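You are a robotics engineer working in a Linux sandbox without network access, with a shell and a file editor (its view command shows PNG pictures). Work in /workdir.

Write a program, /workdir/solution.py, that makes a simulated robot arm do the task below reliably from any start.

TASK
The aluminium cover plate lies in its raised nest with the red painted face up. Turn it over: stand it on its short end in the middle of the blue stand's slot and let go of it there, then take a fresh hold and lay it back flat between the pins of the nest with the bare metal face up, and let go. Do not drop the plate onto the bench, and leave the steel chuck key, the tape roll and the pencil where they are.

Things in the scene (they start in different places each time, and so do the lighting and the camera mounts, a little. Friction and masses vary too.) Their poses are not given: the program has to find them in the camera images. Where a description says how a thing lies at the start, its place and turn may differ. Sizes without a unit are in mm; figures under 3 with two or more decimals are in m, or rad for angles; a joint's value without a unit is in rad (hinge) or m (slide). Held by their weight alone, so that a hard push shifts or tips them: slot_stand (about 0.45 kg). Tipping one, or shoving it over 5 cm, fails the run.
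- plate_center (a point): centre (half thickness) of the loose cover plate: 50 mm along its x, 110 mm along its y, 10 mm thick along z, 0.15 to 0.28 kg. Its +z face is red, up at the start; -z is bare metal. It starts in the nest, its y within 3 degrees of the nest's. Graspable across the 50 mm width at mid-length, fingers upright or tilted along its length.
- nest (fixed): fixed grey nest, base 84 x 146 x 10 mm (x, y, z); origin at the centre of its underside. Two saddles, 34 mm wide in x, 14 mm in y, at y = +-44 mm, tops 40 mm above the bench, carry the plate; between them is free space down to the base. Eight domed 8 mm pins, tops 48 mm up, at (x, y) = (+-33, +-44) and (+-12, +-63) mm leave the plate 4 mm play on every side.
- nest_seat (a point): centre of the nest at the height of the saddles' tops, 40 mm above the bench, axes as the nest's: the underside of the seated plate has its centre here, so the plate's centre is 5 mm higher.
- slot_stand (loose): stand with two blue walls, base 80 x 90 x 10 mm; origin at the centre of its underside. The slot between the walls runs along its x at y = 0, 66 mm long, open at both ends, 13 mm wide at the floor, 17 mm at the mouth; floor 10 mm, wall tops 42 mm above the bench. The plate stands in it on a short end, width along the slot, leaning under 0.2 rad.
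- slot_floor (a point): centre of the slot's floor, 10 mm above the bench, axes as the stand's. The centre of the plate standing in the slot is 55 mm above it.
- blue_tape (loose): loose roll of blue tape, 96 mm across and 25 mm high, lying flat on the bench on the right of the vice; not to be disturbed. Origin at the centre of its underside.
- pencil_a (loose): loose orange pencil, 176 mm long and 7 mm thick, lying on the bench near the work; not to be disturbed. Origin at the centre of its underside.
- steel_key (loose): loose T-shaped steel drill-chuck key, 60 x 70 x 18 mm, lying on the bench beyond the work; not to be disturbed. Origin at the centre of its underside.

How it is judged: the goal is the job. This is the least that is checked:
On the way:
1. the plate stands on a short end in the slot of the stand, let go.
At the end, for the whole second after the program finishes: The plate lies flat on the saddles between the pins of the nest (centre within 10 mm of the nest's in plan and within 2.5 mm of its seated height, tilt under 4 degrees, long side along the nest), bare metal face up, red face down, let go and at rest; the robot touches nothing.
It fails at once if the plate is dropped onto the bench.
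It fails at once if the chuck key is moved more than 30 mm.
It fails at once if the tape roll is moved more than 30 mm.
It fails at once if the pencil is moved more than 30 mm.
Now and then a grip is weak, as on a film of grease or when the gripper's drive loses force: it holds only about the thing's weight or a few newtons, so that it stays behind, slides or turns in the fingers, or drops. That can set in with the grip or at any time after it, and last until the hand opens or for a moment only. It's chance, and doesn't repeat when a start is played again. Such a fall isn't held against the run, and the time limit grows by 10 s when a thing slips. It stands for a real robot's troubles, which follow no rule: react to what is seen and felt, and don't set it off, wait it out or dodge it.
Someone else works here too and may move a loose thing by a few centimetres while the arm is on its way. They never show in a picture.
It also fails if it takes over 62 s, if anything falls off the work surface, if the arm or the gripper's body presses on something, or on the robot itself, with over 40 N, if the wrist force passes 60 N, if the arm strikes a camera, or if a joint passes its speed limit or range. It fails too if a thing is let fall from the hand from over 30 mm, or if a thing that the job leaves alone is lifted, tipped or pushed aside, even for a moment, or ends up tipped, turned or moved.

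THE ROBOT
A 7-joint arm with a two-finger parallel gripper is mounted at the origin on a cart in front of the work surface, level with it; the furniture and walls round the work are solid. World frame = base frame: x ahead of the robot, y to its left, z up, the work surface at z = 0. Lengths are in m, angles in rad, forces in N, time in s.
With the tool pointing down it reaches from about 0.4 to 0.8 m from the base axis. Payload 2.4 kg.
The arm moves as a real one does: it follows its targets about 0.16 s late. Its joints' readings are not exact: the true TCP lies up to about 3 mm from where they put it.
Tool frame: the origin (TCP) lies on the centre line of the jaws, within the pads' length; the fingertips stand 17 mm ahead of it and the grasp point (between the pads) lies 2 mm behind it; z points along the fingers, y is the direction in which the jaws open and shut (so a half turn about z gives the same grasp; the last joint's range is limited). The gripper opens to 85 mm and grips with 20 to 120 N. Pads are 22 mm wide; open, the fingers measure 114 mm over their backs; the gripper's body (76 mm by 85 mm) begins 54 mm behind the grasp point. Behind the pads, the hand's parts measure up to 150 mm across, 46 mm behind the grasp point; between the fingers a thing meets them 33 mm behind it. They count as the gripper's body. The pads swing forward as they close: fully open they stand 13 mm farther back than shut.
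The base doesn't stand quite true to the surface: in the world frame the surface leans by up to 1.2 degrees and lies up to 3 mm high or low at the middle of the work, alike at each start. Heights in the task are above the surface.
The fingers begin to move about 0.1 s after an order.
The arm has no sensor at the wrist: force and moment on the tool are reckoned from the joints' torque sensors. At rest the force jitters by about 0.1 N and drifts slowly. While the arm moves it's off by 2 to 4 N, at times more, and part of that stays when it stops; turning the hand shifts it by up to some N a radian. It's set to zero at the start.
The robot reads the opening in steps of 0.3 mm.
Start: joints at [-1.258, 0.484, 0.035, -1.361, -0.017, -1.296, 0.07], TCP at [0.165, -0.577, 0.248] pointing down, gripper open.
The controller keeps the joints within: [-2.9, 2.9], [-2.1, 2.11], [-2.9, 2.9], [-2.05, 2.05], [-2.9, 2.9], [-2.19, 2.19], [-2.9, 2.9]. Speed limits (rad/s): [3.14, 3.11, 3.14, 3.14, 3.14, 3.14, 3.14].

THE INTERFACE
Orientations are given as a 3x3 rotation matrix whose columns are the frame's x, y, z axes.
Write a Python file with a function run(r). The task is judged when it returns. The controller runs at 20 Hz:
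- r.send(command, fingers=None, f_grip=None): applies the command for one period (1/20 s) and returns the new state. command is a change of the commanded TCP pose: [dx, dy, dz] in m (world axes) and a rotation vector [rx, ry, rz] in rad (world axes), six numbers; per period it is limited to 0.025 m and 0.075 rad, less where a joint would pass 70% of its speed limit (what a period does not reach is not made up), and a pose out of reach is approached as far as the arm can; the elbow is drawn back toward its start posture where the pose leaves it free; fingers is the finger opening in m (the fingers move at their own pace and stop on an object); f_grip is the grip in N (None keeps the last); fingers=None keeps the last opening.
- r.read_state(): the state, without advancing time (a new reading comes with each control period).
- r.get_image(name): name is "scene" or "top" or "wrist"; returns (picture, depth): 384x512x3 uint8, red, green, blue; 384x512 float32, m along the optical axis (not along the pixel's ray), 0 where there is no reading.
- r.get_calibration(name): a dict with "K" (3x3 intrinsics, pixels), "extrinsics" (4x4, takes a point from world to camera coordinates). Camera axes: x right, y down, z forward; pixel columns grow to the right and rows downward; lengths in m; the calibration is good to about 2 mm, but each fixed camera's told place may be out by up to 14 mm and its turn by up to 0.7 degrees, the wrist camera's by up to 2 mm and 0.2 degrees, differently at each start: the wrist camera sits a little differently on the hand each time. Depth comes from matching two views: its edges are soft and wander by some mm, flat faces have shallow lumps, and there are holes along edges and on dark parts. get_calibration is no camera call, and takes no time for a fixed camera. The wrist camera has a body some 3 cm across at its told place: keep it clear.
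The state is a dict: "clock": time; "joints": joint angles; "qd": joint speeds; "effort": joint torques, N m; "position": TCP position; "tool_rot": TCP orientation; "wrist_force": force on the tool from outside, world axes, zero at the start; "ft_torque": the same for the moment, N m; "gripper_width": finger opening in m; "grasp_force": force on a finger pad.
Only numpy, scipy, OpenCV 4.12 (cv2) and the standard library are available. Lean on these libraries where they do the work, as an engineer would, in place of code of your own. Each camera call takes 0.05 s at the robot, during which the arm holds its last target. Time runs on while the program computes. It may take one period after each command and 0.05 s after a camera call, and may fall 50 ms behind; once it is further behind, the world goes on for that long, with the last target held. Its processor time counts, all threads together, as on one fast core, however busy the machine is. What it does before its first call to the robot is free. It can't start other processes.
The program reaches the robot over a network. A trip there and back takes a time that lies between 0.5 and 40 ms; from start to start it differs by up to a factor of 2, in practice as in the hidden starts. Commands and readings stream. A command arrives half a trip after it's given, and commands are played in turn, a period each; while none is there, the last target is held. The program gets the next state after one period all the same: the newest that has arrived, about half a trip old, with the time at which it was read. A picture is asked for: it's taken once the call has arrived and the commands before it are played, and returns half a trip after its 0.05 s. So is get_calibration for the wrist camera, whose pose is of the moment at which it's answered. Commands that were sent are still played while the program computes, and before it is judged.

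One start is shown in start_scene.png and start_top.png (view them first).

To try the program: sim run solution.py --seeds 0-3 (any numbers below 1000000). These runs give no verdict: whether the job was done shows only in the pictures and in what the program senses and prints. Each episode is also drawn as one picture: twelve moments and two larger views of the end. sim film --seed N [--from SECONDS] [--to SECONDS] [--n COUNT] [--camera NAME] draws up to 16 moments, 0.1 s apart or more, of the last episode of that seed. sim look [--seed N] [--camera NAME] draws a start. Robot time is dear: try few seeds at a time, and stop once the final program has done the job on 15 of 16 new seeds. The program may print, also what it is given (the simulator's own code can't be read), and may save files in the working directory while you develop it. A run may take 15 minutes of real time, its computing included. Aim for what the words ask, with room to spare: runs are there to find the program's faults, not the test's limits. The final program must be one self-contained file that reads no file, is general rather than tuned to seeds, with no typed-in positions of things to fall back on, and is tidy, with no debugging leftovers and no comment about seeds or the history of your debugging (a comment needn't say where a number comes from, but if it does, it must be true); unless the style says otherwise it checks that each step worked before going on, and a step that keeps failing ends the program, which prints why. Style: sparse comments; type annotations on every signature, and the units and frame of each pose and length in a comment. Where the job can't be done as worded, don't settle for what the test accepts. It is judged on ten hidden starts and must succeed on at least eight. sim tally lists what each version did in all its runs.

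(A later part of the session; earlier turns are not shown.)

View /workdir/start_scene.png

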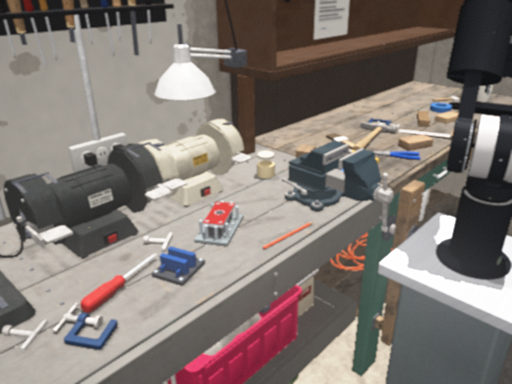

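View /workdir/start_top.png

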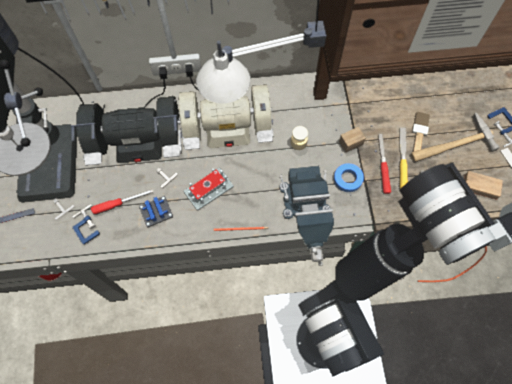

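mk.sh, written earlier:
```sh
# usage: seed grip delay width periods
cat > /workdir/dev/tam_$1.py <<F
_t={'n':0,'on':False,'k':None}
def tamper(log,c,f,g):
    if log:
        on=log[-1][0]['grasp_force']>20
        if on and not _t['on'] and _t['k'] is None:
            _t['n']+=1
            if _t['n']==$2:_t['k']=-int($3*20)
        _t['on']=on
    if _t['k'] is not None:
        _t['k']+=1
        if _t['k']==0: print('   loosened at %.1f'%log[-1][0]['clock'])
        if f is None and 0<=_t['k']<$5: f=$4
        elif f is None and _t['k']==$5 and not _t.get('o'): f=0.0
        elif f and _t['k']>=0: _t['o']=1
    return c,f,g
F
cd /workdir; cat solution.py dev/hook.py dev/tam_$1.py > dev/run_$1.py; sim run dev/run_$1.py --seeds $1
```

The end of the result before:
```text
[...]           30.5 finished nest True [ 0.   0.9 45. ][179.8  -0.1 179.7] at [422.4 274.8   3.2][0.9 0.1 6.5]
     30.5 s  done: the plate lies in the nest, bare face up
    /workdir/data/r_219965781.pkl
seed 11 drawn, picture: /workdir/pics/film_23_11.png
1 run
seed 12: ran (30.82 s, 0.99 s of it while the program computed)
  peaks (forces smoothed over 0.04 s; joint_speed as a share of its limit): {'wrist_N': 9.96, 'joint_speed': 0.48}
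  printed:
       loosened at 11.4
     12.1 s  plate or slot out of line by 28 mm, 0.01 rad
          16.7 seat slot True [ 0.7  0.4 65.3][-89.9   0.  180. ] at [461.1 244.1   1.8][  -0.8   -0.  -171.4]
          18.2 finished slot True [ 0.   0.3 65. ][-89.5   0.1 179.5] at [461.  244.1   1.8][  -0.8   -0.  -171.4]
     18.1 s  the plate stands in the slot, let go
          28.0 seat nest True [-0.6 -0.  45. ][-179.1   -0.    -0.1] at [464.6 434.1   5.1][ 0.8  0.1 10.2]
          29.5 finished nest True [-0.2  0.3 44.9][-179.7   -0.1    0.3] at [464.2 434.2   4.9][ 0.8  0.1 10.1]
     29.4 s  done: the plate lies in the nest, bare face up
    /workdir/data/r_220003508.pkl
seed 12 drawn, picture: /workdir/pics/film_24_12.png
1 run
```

```bash
cd /workdir; sh dev/mk.sh 2 2 2.6 0.054 7;  sh dev/mk.sh 13 2 2.1 0.054 7; sh dev/mk.sh 14 1 2.1 0.054 7
```

```text
seed 2: ran (39.74 s, 1.66 s of it while the program computed)
  peaks (forces smoothed over 0.04 s; joint_speed as a share of its limit): {'wrist_N': 9.29, 'joint_speed': 0.47}; upsets: ['slot_stand was moved 19 mm at 3.5 s']
  printed:
          15.4 seat slot True [-0.5 -0.7 66.5][  90.2   -0.1 -179.9] at [435.8 459.1   6. ][  -0.8   -0.  -173. ]
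          16.9 finished slot True [-1.2 -0.1 65.9][ 89.8  -0.1 180. ] at [435.2 459.    5.5][  -0.8   -0.  -172.9]
     16.9 s  the plate stands in the slot, let go
       loosened at 23.7
     24.2 s  the plate slipped out of the fingers
          36.8 seat nest True [-0.2  0.2 45.2][-179.9   -0.    -0. ] at [426.7 208.6   3.1][ 0.8 -0.   7.7]
          38.4 finished nest True [-0.1  0.2 45.1][-179.9   -0.1    0.3] at [426.7 208.6   2.7][ 0.8 -0.   7.8]
     38.3 s  done: the plate lies in the nest, bare face up
    /workdir/data/r_220062463.pkl
seed 2 drawn, picture: /workdir/pics/film_25_2.png
1 run
seed 13: ran (61.59 s, 1.95 s of it while the program computed)
  peaks (forces smoothed over 0.04 s; joint_speed as a share of its limit): {'wrist_N': 12.64, 'joint_speed': 0.49}; upsets: ['slot_stand was moved 32 mm at 2.5 s']
  printed:
          15.1 seat slot True [-0.7  0.2 66.5][ -90.1   -0.1 -179.7] at [490.3 202.1   1.5][  -0.9    0.1 -174.4]
          16.5 finished slot True [ 0.7  0.1 65.4][-89.6   0.2 179.9] at [490.6 202.4   1.2][  -0.9    0.1 -174.2]
     16.5 s  the plate stands in the slot, let go
       loosened at 23.0
     23.6 s  the plate slipped out of the fingers
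          35.9 seat nest True [ 1.   0.5 45.1][ 0.1 -0.   0.4] at [434.3 401.    7. ][ 0.9 -0.2 12.2]
          37.4 finished nest True [ 1.3  0.8 45. ][0.1 0.2 0.2] at [434.  401.2   6.7][ 0.9 -0.2 12.2]
          47.1 seat slot True [-0.7  0.5 66.7][ -90.   -0. -180.] at [493.  190.3   1.1][  -1.1   -0.1 -178.5]
          58.7 seat nest True [-0.6  0.  45. ][-179.     0.    -0.2] at [434.6 400.2   4.8][ 0.9 -0.2 12.4]
          60.2 finished nest True [-0.3  0.4 44.9][-179.7    0.3    0. ] at [434.3 400.5   4.5][ 0.9 -0.2 12.3]
     60.1 s  done: the plate lies in the nest, bare face up
    /workdir/data/r_220139222.pkl
seed 13 drawn, picture: /workdir/pics/film_26_13.png
1 run
seed 14: ran (37.63 s, 1.88 s of it while the program computed)
  peaks (forces smoothed over 0.04 s; joint_speed as a share of its limit): {'wrist_N': 8.16, 'joint_speed': 0.43}
  printed:
       loosened at 10.4
     11.0 s  the plate slipped out of the fingers
          14.0 finished slot False [-21.9 -42.3  33.6][-31.2   0.6 179.5] at [471.4 219.6   3.2][  -0.8    0.1 -156.8]
          23.1 seat slot True [ 0.3  1.3 65.9][ -90.2    0.2 -180. ] at [471.3 216.7   1.9][  -0.8    0.1 -159.5]
          24.6 finished slot True [ 1.6  0.9 65.4][ -90.1    0.3 -179.9] at [471.3 217.    1.6][  -0.8    0.1 -159.7]
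     24.5 s  the plate stands in the slot, let go
          34.8 seat nest True [ 0.   0.2 44.9][-179.    -0.     0.1] at [433.9 383.5   4.7][ 0.8 -0.2 27.6]
          36.3 finished nest True [-0.1  0.9 44.9][-179.8   -0.2    0. ] at [433.7 383.6   4.5][ 0.8 -0.2 27.7]
     36.2 s  done: the plate lies in the nest, bare face up
    /workdir/data/r_220186445.pkl
seed 14 drawn, picture: /workdir/pics/film_27_14.png
1 run
```

View /workdir/pics/film_26_13.png

```bash
cd /workdir; cat solution.py | sed -n '1,60p;395,900p'; awk 'length>110' solution.py | wc -l
```

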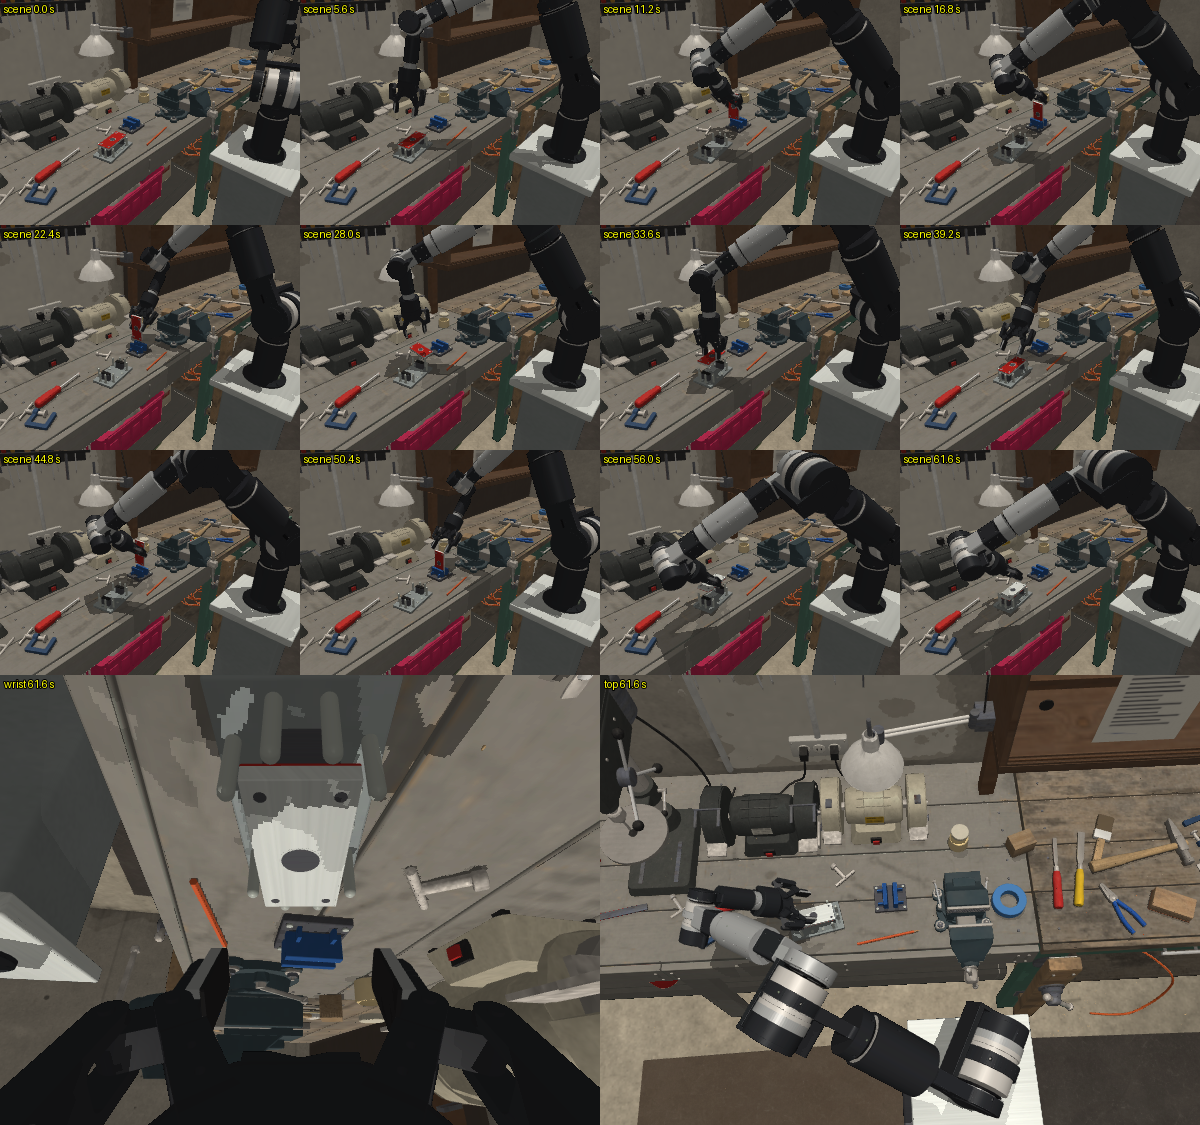

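```text
"""Turn the cover plate over: nest -> slot of the stand -> fresh hold -> nest.

Lengths are in m, angles in rad, forces in N, times in s. A pose is a 4x4 matrix; the comment
on it names the frame that it is given in. The hand holds the plate across its width with the
fingers tilted along its length, so that each of the two carries turns it by a quarter turn.
"""
from __future__ import annotations

from dataclasses import dataclass
from itertools import product
from typing import Any, Callable

import cv2
import numpy as np
from scipy.optimize import least_squares
from scipy.spatial import cKDTree
from scipy.spatial.transform import Rotation

Array = np.ndarray
Shape = Callable[[Array], Array]  # points in the body's own frame, m -> signed distance, m

PERIOD = 0.05  # s
PLATE_HALF = np.array([0.025, 0.055, 0.005])  # m, plate frame
PLATE_CORNERS = np.array(list(product((-1, 1), repeat=3))) * PLATE_HALF  # m, plate frame
PLATE_GRID = np.array(list(product((-1, 0, 1), (-1, -0.5, 0, 0.5, 1), (-1, 1)))) * PLATE_HALF  # likewise
SEAT_HEIGHT = 0.045  # m, centre of the seated plate along the nest's z
SLOT_HEIGHT = 0.065  # m, centre of the standing plate along the stand's z
HOVER = {"slot": 0.055, "nest": 0.040}  # m along world z, above the place
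ENTRY = {"slot": 0.036, "nest": 0.012}  # m along world z, where the plate nears walls or pins
PICK_HOVER = 0.07  # m along world z, above the hold
SURVEY_HEIGHT = 0.21  # m, world z of the TCP
CLEAR_HEIGHT = 0.145  # m, world z of the TCP with the fingers above a standing plate
OPENING = 0.068  # m between the pads
GRIP = 70.0  # N
TRIES = 3

# Arm: offset of each joint in the frame of the one before (m), and its axis in its own frame.
LINKS = np.array([[0, 0, 0], [0, 0, 0.2676], [0, 0.0764, 0], [0, 0, 0.4398],
                  [0, -0.0644, 0], [0, 0, 0.4066], [0, -0.0463, 0]])
AXES = np.array([[0, 0, 1], [0, 1, 0], [0, 0, 1], [0, -1, 0], [0, 0, 1], [0, -1, 0], [0, 0, 1.0]])
TOOL_MOUNT = np.array([[-1, 0, 0, 0], [0, -1, 0, 0], [0, 0, 1, 0.2974], [0, 0, 0, 1]])  # last link
JOINT_RANGE = np.array([2.9, 2.1, 2.9, 2.05, 2.9, 2.19, 2.9])  # rad
# Collision spheres: link (7 is the tool), centre in its frame, radius and wanted clearance, m.
SPHERES = np.array(
    [[4, 0, 0, z, 0.047, 0.04] for z in (0.15, 0.2, 0.25, 0.3, 0.35)]
    + [[5, 0, y, 0, 0.039, 0.04] for y in (-0.045, 0, 0.045)]
    + [[7, 0, 0, z, 0.033, 0.03] for z in (-0.26, -0.22, -0.18)]
    + [[7, 0, 0, z, 0.043, 0.025] for z in (-0.145, -0.12, -0.095)]
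    + [[7, 0.075, 0, -0.1255, 0.022, 0.025]]
    + [[7, 0, y, -0.068, 0.019, 0.012] for y in (-0.058, -0.03, 0, 0.03, 0.058)]
    + [[7, x, s * y, z, 0.003, 0.004] for x in (-0.008, 0, 0.008) for s in (-1, 1)
       for y, z in ((0.029, 0.01), (0.038, 0.007), (0.03, -0.003), (0.045, -0.015), (0.045, -0.035))])


class Failure(Exception):
    """The job cannot go on."""


class Setback(Exception):
    """A step went wrong; the plate has to be found anew."""
        points = view.points[::5, ::5][view.valid[::5, ::5]] - around
        points = points[(np.abs(points[:, 2]) < 0.02) & (np.linalg.norm(points, axis=1) < 0.28)]
        if len(points) < 400:
            return
        design = np.c_[points[:, :2], np.ones(len(points))]
        plane = least_squares(lambda w: design @ w - points[:, 2], [0, 0, np.percentile(points[:, 2], 35)],
                              loss="cauchy", f_scale=0.001, x_scale=[0.01, 0.01, 0.001], ftol=1e-4)
        if np.mean(np.abs(plane.fun) < 0.0015) < 0.5:
            return
        self.bench = pose(around + [0, 0, plane.x[2]], (plane.x[1], -plane.x[0], 0))
        self.nest, self.stand = (None if frame is None else raised(frame, -local(self.bench, frame[:3, 3])[2])
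                                 for frame in (self.nest, self.stand))

    def find_plate(self, view: View, around: Array, reach: float) -> Array | None:
        """World pose of the plate within `reach` (m) of the world point `around`."""
        for plate in search_plate(view, self.distance, around, reach):
            points = placed(plate, PLATE_GRID * [0.8, 0.9, 0])  # m, world
            in_clutter = self.tall.query(points, distance_upper_bound=0.02)[0] < 0.012
            if self.distance(points).min() > 0 and in_clutter.mean() < 0.15:
                return plate
        return None

    def note_clutter(self, view: View, plate: Array) -> None:
        """Add the low things in a wrist view, other than the stand and the plate (world pose)."""
        stand = cv2.dilate(view.blue.astype(np.uint8), np.ones((5, 5), np.uint8)) > 0
        points = view.points[::2, ::2][(view.valid & ~stand & (view.points[..., 2] < 0.13))[::2, ::2]]
        points = points[(self.distance(points) > 0.005) & (plate_shape(local(plate, points)) > 0.005)]
        points = points[cKDTree(points).query(points, 6)[0][:, -1] < 0.007]
        self.clutter = cKDTree(np.vstack([self.tall.data, points]))

    def update_nest(self, view: View, plate: Array | None) -> bool:
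        """Refit the nest, leaving out the points on the plate (world pose)."""
        points = view.points[view.valid]
        points = points[box_distance(local(self.nest, points), (0, 0, 0.032), (0.045, 0.076, 0.025)) < 0]
        if plate is not None:
            points = points[plate_shape(local(plate, points)) > 0.002]
        nest, support = fit_fixture(points, nest_shape, self.nest, (0.009, 0.003))
        if support > max(300, 0.5 * len(points)):
            self.nest = nest
            return True
        return False

    def update_stand(self, view: View, around: Array) -> bool:
        """Refit the stand, which may have been moved, near the world point `around` (m)."""
        points = view.points[view.valid & view.blue]
        points = points[np.linalg.norm(points[:, :2] - around[:2], axis=1) < 0.12]
        own = local(self.bench, points)  # m, bench frame
        points, tops = points[own[:, 2] > 0.02], own[np.abs(own[:, 2] - 0.041) < 0.006]
        if len(tops) < 60:
            return False
        place = footprint(tops)[0]
        place[2, 3] = 0
        guesses = [] if self.stand is None else [self.stand]
        guesses += [self.bench @ place @ pose(rotvec=(0, 0, yaw)) @ pose((0, y, 0))
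                    for yaw, y in ((np.pi / 2, 0), (np.pi / 2, 0.014), (np.pi / 2, -0.014), (0, 0))]
        for guess in guesses:
            stand, support = fit_fixture(points, stand_shape, guess, (0.01, 0.003))
            if support > 0.85 * len(points):
                self.stand = stand
                return True
        return False

    def places(self, kind: str, bare_up: bool = True) -> list[Array]:
        """World poses of the plate standing in the slot, or seated in the nest."""
        if kind == "slot":
            base = self.stand @ pose((0, 0, SLOT_HEIGHT))
            turns = [pose(rotvec=(angle, 0, 0)) for angle in (np.pi / 2, -np.pi / 2)]
        else:
            base = self.nest @ pose((0, 0, SEAT_HEIGHT))
            turns = [pose(rotvec=(0, np.pi * bare_up, 0))]
        return [base @ pose(rotvec=(0, 0, yaw)) @ turn for turn in turns for yaw in (0, np.pi)]

    def rests_in(self, kind: str, plate: Array) -> bool:
        """Whether the plate (world pose) stands mid-slot, or lies between the pins."""
        if kind == "slot":
            own = relative(self.stand, plate)
            x, y, z = own[:3, 3] - own[:3, 1] * np.sign(own[2, 1]) * PLATE_HALF[1]  # foot, m, stand frame
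            return bool(abs(x) < 0.007 and abs(y) < 0.006 and abs(z - 0.01) < 0.007
                        and abs(own[2, 1]) > np.cos(0.19))
        own = relative(self.nest, plate)
        return bool(np.all(np.abs(own[:3, 3] - [0, 0, SEAT_HEIGHT]) < [0.006, 0.006, 0.002])
                    and abs(own[2, 2]) > np.cos(0.045) and abs(own[1, 1]) > np.cos(0.12))

    def crowding(self, frames: Array, plate: Array | None = None) -> Array:
        """Cost of each set of world link poses for coming close; infinite on touching."""
        links = frames[:, SPHERES[:, 0].astype(int)]
        centres = np.einsum("nkij,kj->nki", links[..., :3, :3], SPHERES[:, 1:4]) + links[..., :3, 3]
        room = np.minimum(self.clutter.query(centres, distance_upper_bound=0.09)[0], self.distance(centres))
        if plate is not None:
            room = np.minimum(room, plate_shape(local(plate, centres)))
        room = room - SPHERES[:, 4]
        cost = np.maximum(1 - room / SPHERES[:, 5], 0) ** 2 @ np.where(SPHERES[:, 4] > 0.01, 10, 3)
        return np.where(room.min(1) < 0, np.inf, cost)


# ---- Planning ----

@dataclass
class Goal:
    kind: str
    plate: Array  # pose, world
    cost: float
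    drop: float = 0.0  # m along world z: it is let go this far above


class Planner:
    def __init__(self, scene: Scene, home: Array) -> None:
        self.scene = scene
        self.home = home  # joints, rad

    def posture_cost(self, joints: Array, reached: Array, plate: Array | None = None) -> Array:
        """Cost of rows of joint angles (rad), with the plate lying at this world pose if given."""
        bend = joints[:, 3] * np.sign(self.home[3])
        spare = np.minimum((JOINT_RANGE - np.abs(joints)).min(1), bend - 0.15)  # rad
        cost = self.scene.crowding(link_frames(joints), plate) + 30 * np.maximum(0.4 - spare, 0) ** 2
        return np.where(reached & (spare > 0.05), cost, np.inf)

    def station_cost(self, tools: Array, hover: Any) -> tuple[Array, Array]:
        """Cost of working at world tool poses from `hover` (m) above them, and their joints."""
        above = tools.copy()
        above[:, 2, 3] += hover
        joints, reached = solve_joints(np.concatenate([tools, above]), self.home)
        return self.posture_cost(joints, reached).reshape(2, -1).max(0), joints[len(tools):]

    def place_cost(self, holds: Array, goals: list[Goal]) -> tuple[Array, Array]:
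        """Cost and joints for each hold (tool pose, plate frame) at each goal."""
        tools = np.array([raised(goal.plate, goal.drop) for goal in goals])[None] @ holds[:, None]
        cost = np.full(tools.shape[:2], np.inf)
        joints = np.zeros((*cost.shape, 7))
        usable = tools[..., 2, 2] < -0.35
        if usable.any():
            hover = np.broadcast_to([HOVER[goal.kind] for goal in goals], cost.shape)
            cost[usable], joints[usable] = self.station_cost(tools[usable], hover[usable])
        blind = tools[..., 2, 0] > 0.2  # from the upper side of the hand the plate hides the place
        return cost + 12 * blind + [goal.cost for goal in goals], joints

    def choose_hold(self, plate: Array, goals: list[Goal], now: Array) -> tuple[Array, float]:
        """Best hold (tool pose, plate frame) on the plate (world pose) for any of the goals, and its cost."""
        tidy = self.scene.rests_in("nest", plate) or self.scene.rests_in("slot", plate)
        shifts = [(0, 0)] if tidy else list(product(np.linspace(-0.045, 0.045, 11), (0, 0.006, 0.0105)))
        # `shifts` are along the plate's y and back along the tool's z, m.
        tilts = np.radians(np.arange(-180, 180, 5 if tidy else 15))  # about the plate's x
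        tilts = tilts[np.abs(np.cos(tilts)) > 0.57]  # keeps the plate's end off the palm
        tilt, along, back, yaw = np.array([(t, *shift, y) for t in tilts for shift in shifts
                                           for y in (np.pi / 2, -np.pi / 2)]).T
        holds = np.tile(np.eye(4), (len(tilt), 1, 1))
        holds[:, :3, :3] = Rotation.from_euler("XZ", np.c_[tilt, yaw]).as_matrix()
        holds[:, :3, 3] = along[:, None] * [0, 1, 0] - back[:, None] * holds[:, :3, 2]
        cost = 100 * np.abs(along) + 150 * back + 200 * back * np.abs(np.sin(tilt))
        cost += 6 * np.cos(2 * tilt) ** 2 if tidy else 0
        downward = (plate @ holds)[:, 2, 2] < -0.4
        holds, cost = holds[downward], cost[downward]
        if len(holds) == 0:
            return np.eye(4), np.inf
        pick, pick_joints = self.station_cost(plate @ holds, PICK_HOVER)
        best = np.argsort(cost + pick)[:48]
        holds, cost, pick_joints = holds[best], (cost + pick)[best], pick_joints[best]
        place, place_joints = self.place_cost(holds, goals)
        travel = np.abs(pick_joints - now).max(1)[:, None] + np.abs(place_joints - pick_joints[:, None]).max(2)
        total = cost[:, None] + place + 0.5 * travel
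        return holds[np.argmin(total.min(1))], float(total.min())

    def route(self, start: Array, end: Array, plate: Array | None, hold: Array | None) -> tuple[Array, Array]:
        """Tool poses (world) and joints of a clear way between two world tool poses.

        The plate lies at `plate` (world pose), or is carried at `hold` (tool pose, plate frame).
        """
        best, least = None, np.inf
        for rise, inward in sorted(product((0, 0.03, 0.07, 0.13), (0, 0.04, 0.09)), key=sum):  # m
            detour = 20 * (rise + inward)
            if detour >= least:
                break
            tools, joints, reached = sweep(start, end, rise, inward, 21, self.home)
            cost = self.posture_cost(joints, reached, plate)
            if hold is not None:
                own = local(hold, PLATE_GRID)  # m, tool frame
                points = np.einsum("nij,kj->nki", tools[:, :3, :3], own) + tools[:, None, :3, 3]
                room = np.minimum(self.scene.distance(points), self.scene.clutter.query(points)[0]).min(1)
                cost += 30 * np.maximum(1 - room / 0.02, 0) ** 2
            if cost[1:-1].max() + detour < least:
                best, least = (rise, inward), cost[1:-1].max() + detour
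        if best is None:
            raise Failure("there is no clear way for the arm")
        return sweep(start, end, *best, 41, self.home)[:2]


# ---- Moving ----

class Arm:
    def __init__(self, robot: Any) -> None:
        self.robot = robot
        self.state = robot.read_state()
        self.target = self.tool()  # pose, world
        self.carrying = False

    def tool(self) -> Array:
        """Measured pose of the tool, world."""
        result = pose(self.state["position"])
        result[:3, :3] = self.state["tool_rot"]
        return result

    def holds_plate(self) -> bool:
        return abs(self.state["gripper_width"] - 2 * PLATE_HALF[0]) < 0.005

    def grips_firmly(self) -> bool:
        return self.holds_plate() and self.state["grasp_force"] > 0.6 * GRIP

    def step(self, target: Array, fingers: float | None = None) -> None:
        """One period toward a world tool pose, with this opening (m)."""
        turn = Rotation.from_matrix(target[:3, :3] @ self.target[:3, :3].T).as_rotvec()
        self.state = self.robot.send(np.r_[target[:3, 3] - self.target[:3, 3], turn], fingers, GRIP)
        self.target = target

    def settle(self) -> None:
        """Wait for rest; later moves then count from where the tool really is."""
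        for waited in range(20):
            before = self.tool()
            self.step(self.target)
            distance, angle = gap(before, self.tool())
            if waited >= 4 and distance < 1.5e-4 and angle < 6e-4:
< truncated lines 281-293 >
... through world tool poses, a duration (s) apart; False if stopped by a force (N)."""
        times = np.r_[0, np.cumsum(np.maximum(durations, 1e-6))]
        count = int(np.ceil(times[-1] / PERIOD))
        window = np.hanning(max(1, round(ramp / PERIOD)) + 2)[1:-1]
        progress = np.cumsum(np.convolve(np.ones(count), window))
        baseline = self.state["wrist_force"]
        for where in np.interp(progress / progress[-1] * times[-1], times, np.arange(len(tools))):
            i = min(int(where), len(tools) - 2)
            leg = relative(tools[i], tools[i + 1])
            turn = Rotation.from_matrix(leg[:3, :3]).as_rotvec()
            self.step(tools[i] @ pose((where - i) * leg[:3, 3], (where - i) * turn))
            if np.linalg.norm(self.state["wrist_force"] - baseline) > force_limit:
                self.step(self.tool())
                return False
            if self.carrying and not self.holds_plate():
                raise Setback("the plate slipped out of the fingers")
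        return True

    def line(self, end: Array, speed: float, force_limit: float, ramp: float = 0.2) -> bool:
        """Straight to a world tool pose at `speed` (m/s); False if stopped by a force (N)."""
        distance, angle = gap(self.target, end)
        return self.follow(np.array([self.target, end]), np.array([max(distance / speed, angle / 0.5)]),
                           ramp, force_limit)

    def travel(self, tools: Array, joints: Array) -> bool:
        """Along a planned route of world tool poses and their joints (rad)."""
        legs = np.array([gap(a, b) for a, b in zip(tools, tools[1:])])
        speed, turn_rate = (0.25, 1.3) if self.carrying else (0.42, 1.4)  # m/s, rad/s
        durations = np.max([legs[:, 0] / speed, legs[:, 1] / turn_rate,
                            np.abs(np.diff(joints, axis=0)).max(1) / 1.6], axis=0)
        return self.follow(tools, durations, 0.4, 25.0)

    def look(self) -> View:
        self.settle()
        picture, depth = self.robot.get_image("wrist")
        view = make_view(picture, depth, self.robot.get_calibration("wrist"), 0.014)
        mask_hand(view, self.tool(), self.state["gripper_width"])
        return view


# ---- The job ----

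class Job:
    def __init__(self, robot: Any) -> None:
        self.arm = Arm(robot)
        self.overview = [make_view(*robot.get_image(name), robot.get_calibration(name), 0.05)
                         for name in ("top", "scene")]
        self.scene = Scene(np.vstack([self.standing_things(view) for view in self.overview]))
        self.planner = Planner(self.scene, np.array(self.arm.state["joints"]))
        self.plate: Array | None = None  # pose, world, while it is let go
        self.hold: Array | None = None  # tool pose, plate frame, while it is held
        self.stood = False

    def report(self, text: str) -> None:
        print(f"{self.arm.state['clock']:5.1f} s  {text}")

    def standing_things(self, view: View) -> Array:
        """World points (m) of what rises from the bench within reach, other than the arm."""
        points = view.points[view.valid]
        points = points[(points[:, 2] > 0.05) & (points[:, 2] < 0.8) & (np.hypot(*points[:, :2].T) < 1.15)]
        points = points[np.unique(np.floor(points / 0.008) @ [1, 1e3, 1e6], return_index=True)[1]]
        origins = link_frames(np.array([self.arm.state["joints"]]))[0, :, :3, 3]
        skeleton = np.linspace(origins[:-1], origins[1:], 10).reshape(-1, 3)
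        points = points[cKDTree(skeleton).query(points)[0] > 0.19]
        return points[cKDTree(points).query(points, 5)[0][:, -1] < 0.02]

    def go(self, end: Array) -> None:
        """Travel to a world tool pose."""
        distance, angle = gap(self.arm.target, end)
        if distance < 0.02 and angle < 0.1:
            arrived = self.arm.line(end, 0.08, 20.0)
        else:
            arrived = self.arm.travel(*self.planner.route(self.arm.target, end, self.plate, self.hold))
        if not arrived:
            raise Failure("the arm met something on its way")

    def look(self) -> View:
        view = self.arm.look()
        self.scene.update_bench(view)
        return view

    def look_down(self, centre: Array, heading: Array) -> View:
        """View from above a world point (m), the tool's x near this world direction or its reverse."""
        tools = np.array([
            pose((*centre[:2] * (1 - inward / np.linalg.norm(centre[:2])), SURVEY_HEIGHT),
                 (0, 0, np.arctan2(heading[1], heading[0]) + turn)) @ pose((0.01, 0, 0), (np.pi, 0, 0))
            for inward in (0, 0.06, 0.12, -0.06) for turn in (0, np.pi)])
        cost = self.planner.station_cost(tools, 0)[0] + np.add.outer([0, 1, 2, 2], [0, 3]).ravel()
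        self.go(tools[np.argmin(cost)])
        return self.look()

    def survey(self) -> None:
        """Find the plate, the nest and the stand: roughly from above, then with the wrist camera."""
        scene, top = self.scene, self.overview[0]
        plates = spot(top, top.red, (0.055, 0.11), 0.05)
        if not plates:
            raise Failure("the red plate is not in sight")
        rough = plates[0]
        stands = [place[:3, 3] for place in spot(top, top.blue, (0.066, 0.072), 0.03)
                  if np.linalg.norm(place[:3, 3] - rough[:3, 3]) < 0.45]
        for stand in stands[:TRIES]:
            heading = rough[:3, 1] * np.sign(rough[:3, 1] @ (rough[:3, 3] - stand))
            view = self.look_down(stand, heading)
            if scene.update_stand(view, stand):
                break
        else:
            raise Failure("the blue stand is not in sight")
        view = self.look_down(rough[:3, 3], heading)
        plates = [plate for plate in search_plate(view, scene.distance, rough[:3, 3], 0.12) if plate[2, 2] > 0.9]
        if not plates:
            raise Failure("the plate is not in the wrist camera's view")
        self.plate = plates[0]
        own = relative(scene.bench, self.plate)
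        scene.nest = scene.bench @ pose((*own[:2, 3], 0), (0, 0, np.arctan2(-own[0, 1], own[1, 1])))
        if not scene.update_nest(view, self.plate):
            raise Failure("there is no nest under the plate")
        scene.tall = cKDTree(np.vstack([self.aligned_things(fixed, stand) for fixed in self.overview]))
        scene.note_clutter(view, self.plate)

    def aligned_things(self, view: View, stand: Array) -> Array:
        """Clutter (world, m) from a fixed camera, shifted to agree with the wrist camera on the plate."""
        points, face = self.standing_things(view), view.points[view.valid & view.red]
        face = face[plate_shape(local(self.plate, face)) < 0.03]
        if len(face) > 100:
            points = points + (self.plate[:3, 3] + [0, 0, PLATE_HALF[2]] - np.median(face, axis=0))
        near = cKDTree([self.plate[:2, 3], stand[:2]]).query(points[:, :2])[0] < 0.1
        return points[~(near & (points[:, 2] < 0.09))]

    def sight_plate(self, view: View, guess: Array, reach: float) -> Array | None:
        """World pose of the plate at a guessed world pose, or within `reach` (m) of it."""
        fit = fit_plate(view, guess, self.scene.distance)
        return fit[0] if fit else self.scene.find_plate(view, guess[:3, 3], reach)

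    def refresh(self, view: View, plate: Array) -> None:
        """Refit whichever of nest and stand is close to the plate (world pose)."""
        if np.linalg.norm(plate[:2, 3] - self.scene.stand[:2, 3]) < 0.09:
            self.scene.update_stand(view, self.scene.stand[:3, 3])
        if np.linalg.norm(plate[:2, 3] - self.scene.nest[:2, 3]) < 0.06:
            self.scene.update_nest(view, plate)

    def recover(self) -> None:
        """Clear the hand and find the plate wherever it has come to rest."""
        arm, scene = self.arm, self.scene
        arm.carrying, self.hold, self.plate = False, None, None
        arm.set_fingers(OPENING)
        here, heading = arm.tool()[:3, 3], np.cross(arm.tool()[:3, 1], [0, 0, -1])  # m, world
        if not arm.line(raised(arm.target, max(0.0, CLEAR_HEIGHT - here[2])), 0.12, 25.0):
            raise Failure("the hand is caught")
        for centre in (None, here, scene.stand[:3, 3], scene.nest[:3, 3]):
            view = self.look() if centre is None else self.look_down(centre, heading)
            scene.update_stand(view, scene.stand[:3, 3])
            plate = scene.find_plate(view, np.r_[arm.tool()[:2, 3], 0.03], 0.28)
            if plate is None or scene.distance(placed(plate, PLATE_GRID)).min() > 0.02:
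                continue
            self.refresh(view, plate)
            if centre is not None or scene.rests_in("nest", plate) or scene.rests_in("slot", plate):
                self.plate = plate
                scene.note_clutter(view, plate)
                return
        raise Failure("the plate is lost from sight")

    def goals(self) -> list[Goal]:
        """Where the plate may be put next; a detour costs more."""
        goals = [Goal("slot", place, 40 if self.stood else 0) for place in self.scene.places("slot")]
        for bare_up, cost in ((True, 0 if self.stood else 60), (False, 80)):
            for place in self.scene.places("nest", bare_up):
                # Held near an end, the plate has to be let go with the fingers above the pins.
                goals += [Goal("nest", place, cost), Goal("nest", place, cost + 25, 0.009)]
        return goals

    def plan(self) -> tuple[Array, list[Goal]]:
        """The next hold (tool pose, plate frame) and the goals, with the carry after it counted in."""
        goals, now = self.goals(), self.arm.state["joints"]
        if self.scene.rests_in("nest", self.plate):
            goals = [goal for goal in goals if goal.kind == "slot"]
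        elif self.scene.rests_in("slot", self.plate):
            goals = [goal for goal in goals if goal.kind == "nest" and goal.cost == 0]
        # Which way the red face looks in the slot decides how hard the last carry is.
        last = [Goal("nest", place, 0) for place in self.scene.places("nest")]
        standing = [goal for goal in goals if goal.kind == "slot"]
        for first in standing[:2]:
            onward = min(self.planner.choose_hold(first.plate, last, now)[1], 30)
            for goal in standing:
                goal.cost += onward * (goal.plate[:3, 2] @ first.plate[:3, 2] > 0)
        hold, cost = self.planner.choose_hold(self.plate, goals, now)
        if not np.isfinite(cost):
            raise Failure("there is no clear hold on the plate as it lies")
        return hold, goals

    def pick(self, hold: Array) -> None:
        """Take the plate at this tool pose (plate frame), and lift it clear."""
        arm = self.arm
        for _ in range(TRIES):
            tool = self.plate @ hold
            self.go(raised(tool, PICK_HOVER))
            view = self.look()
            self.refresh(view, self.plate)
            seen = self.sight_plate(view, self.plate, 0.15)
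            if seen is None:
                raise Setback("the plate is not where it was")
            seen = nearest_twin(seen, self.plate)
            (distance, angle), self.plate = gap(self.plate, seen), seen
            if angle > 0.5:
                raise Setback("the plate has turned")
            if distance < 0.008 and angle < 0.1:
                break
        else:
            raise Setback("the plate keeps moving")
        tool = self.plate @ hold
        if not (arm.line(raised(tool, 0.015), 0.1, 12.0) and arm.line(tool, 0.04, 10.0)):
            raise Setback("the fingers met something on the way to the plate")
        arm.settle()
        arm.set_fingers(0.0)
        if not arm.grips_firmly():
            raise Setback("the grip did not take")
        self.hold, self.plate, arm.carrying = relative(self.plate, arm.tool()), None, True
        lifted = arm.line(raised(tool, 0.055), 0.1, 20.0)
        before = self.hold
        if not (lifted and self.sight_hold(self.look()) and gap(before, self.hold)[0] < 0.012
                and arm.grips_firmly()):
            self.put_down(tool)
            raise Setback("the grip is weak, or the plate did not come up with the hand")

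    def sight_hold(self, view: View) -> bool:
        """Measure how the plate sits in the hand."""
        tool = self.arm.tool()
        expected = tool @ np.linalg.inv(self.hold)  # pose, world
        plate = self.sight_plate(view, expected, 0.13)
        if plate is None or plate_shape(local(plate, tool[:3, 3])) > 0.025:
            return False
        self.hold = relative(min(plate, plate @ pose(rotvec=(0, 0, np.pi)),
                                 key=lambda twin: -twin[:3, 0] @ expected[:3, 0]), tool)
        # The pads keep the plate's width along the tool's y.
        jaws = self.hold[:3, 1]
        square = Rotation.align_vectors([[np.sign(jaws[0]), 0, 0]], [jaws])[0]
        self.hold[:3, :3] = square.as_matrix() @ self.hold[:3, :3]
        return True

    def put_down(self, tool: Array) -> None:
        """Lower the held plate toward a world tool pose until it touches."""
        self.arm.line(tool, 0.025, 7.0)

    def choose_goal(self, goals: list[Goal]) -> Goal:
        """The best goal for the plate as it sits in the hand; any other if none of these will do."""
        for options in (goals, self.goals()):
            cost, joints = self.planner.place_cost(self.hold[None], options)
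            cost = cost[0] + 0.5 * np.abs(joints[0] - self.arm.state["joints"]).max(1)
            if np.isfinite(cost.min()):
                return options[int(np.argmin(cost))]
        raise Failure("the plate cannot be put down as it sits in the hand")

    def place(self, goals: list[Goal]) -> None:
        """Carry the plate to the best of the goals, seat it and let go."""
        arm, scene, slips = self.arm, self.scene, 0
        for _ in range(2 * TRIES):
            goal, before = self.choose_goal(goals), self.hold
            planned = raised(goal.plate, goal.drop) @ before  # tool pose, world
            self.go(raised(planned, HOVER[goal.kind]))
            view = self.look()
            if not self.sight_hold(view):
                self.put_down(planned)
                raise Setback("the plate is not seen in the hand")
            if goal.kind == "nest":
                scene.update_nest(view, arm.tool() @ np.linalg.inv(self.hold))
            elif not scene.update_stand(view, scene.stand[:3, 3]):
                self.find_stand()
            place = min(scene.places(goal.kind, goal.plate[2, 2] < 0), key=lambda p: gap(p, goal.plate)[1])
            distance, angle = gap(raised(place @ self.hold, goal.drop + HOVER[goal.kind]), arm.tool())
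            if distance > 0.012 or angle > 0.1:
                self.report(f"plate or {goal.kind} out of line by {1000 * distance:.0f} mm, {angle:.2f} rad")
            elif self.seat(goal.kind, place, goal.drop):
                return
            slips += gap(before, self.hold)[1] > 0.1
            goals = self.goals()
4
```

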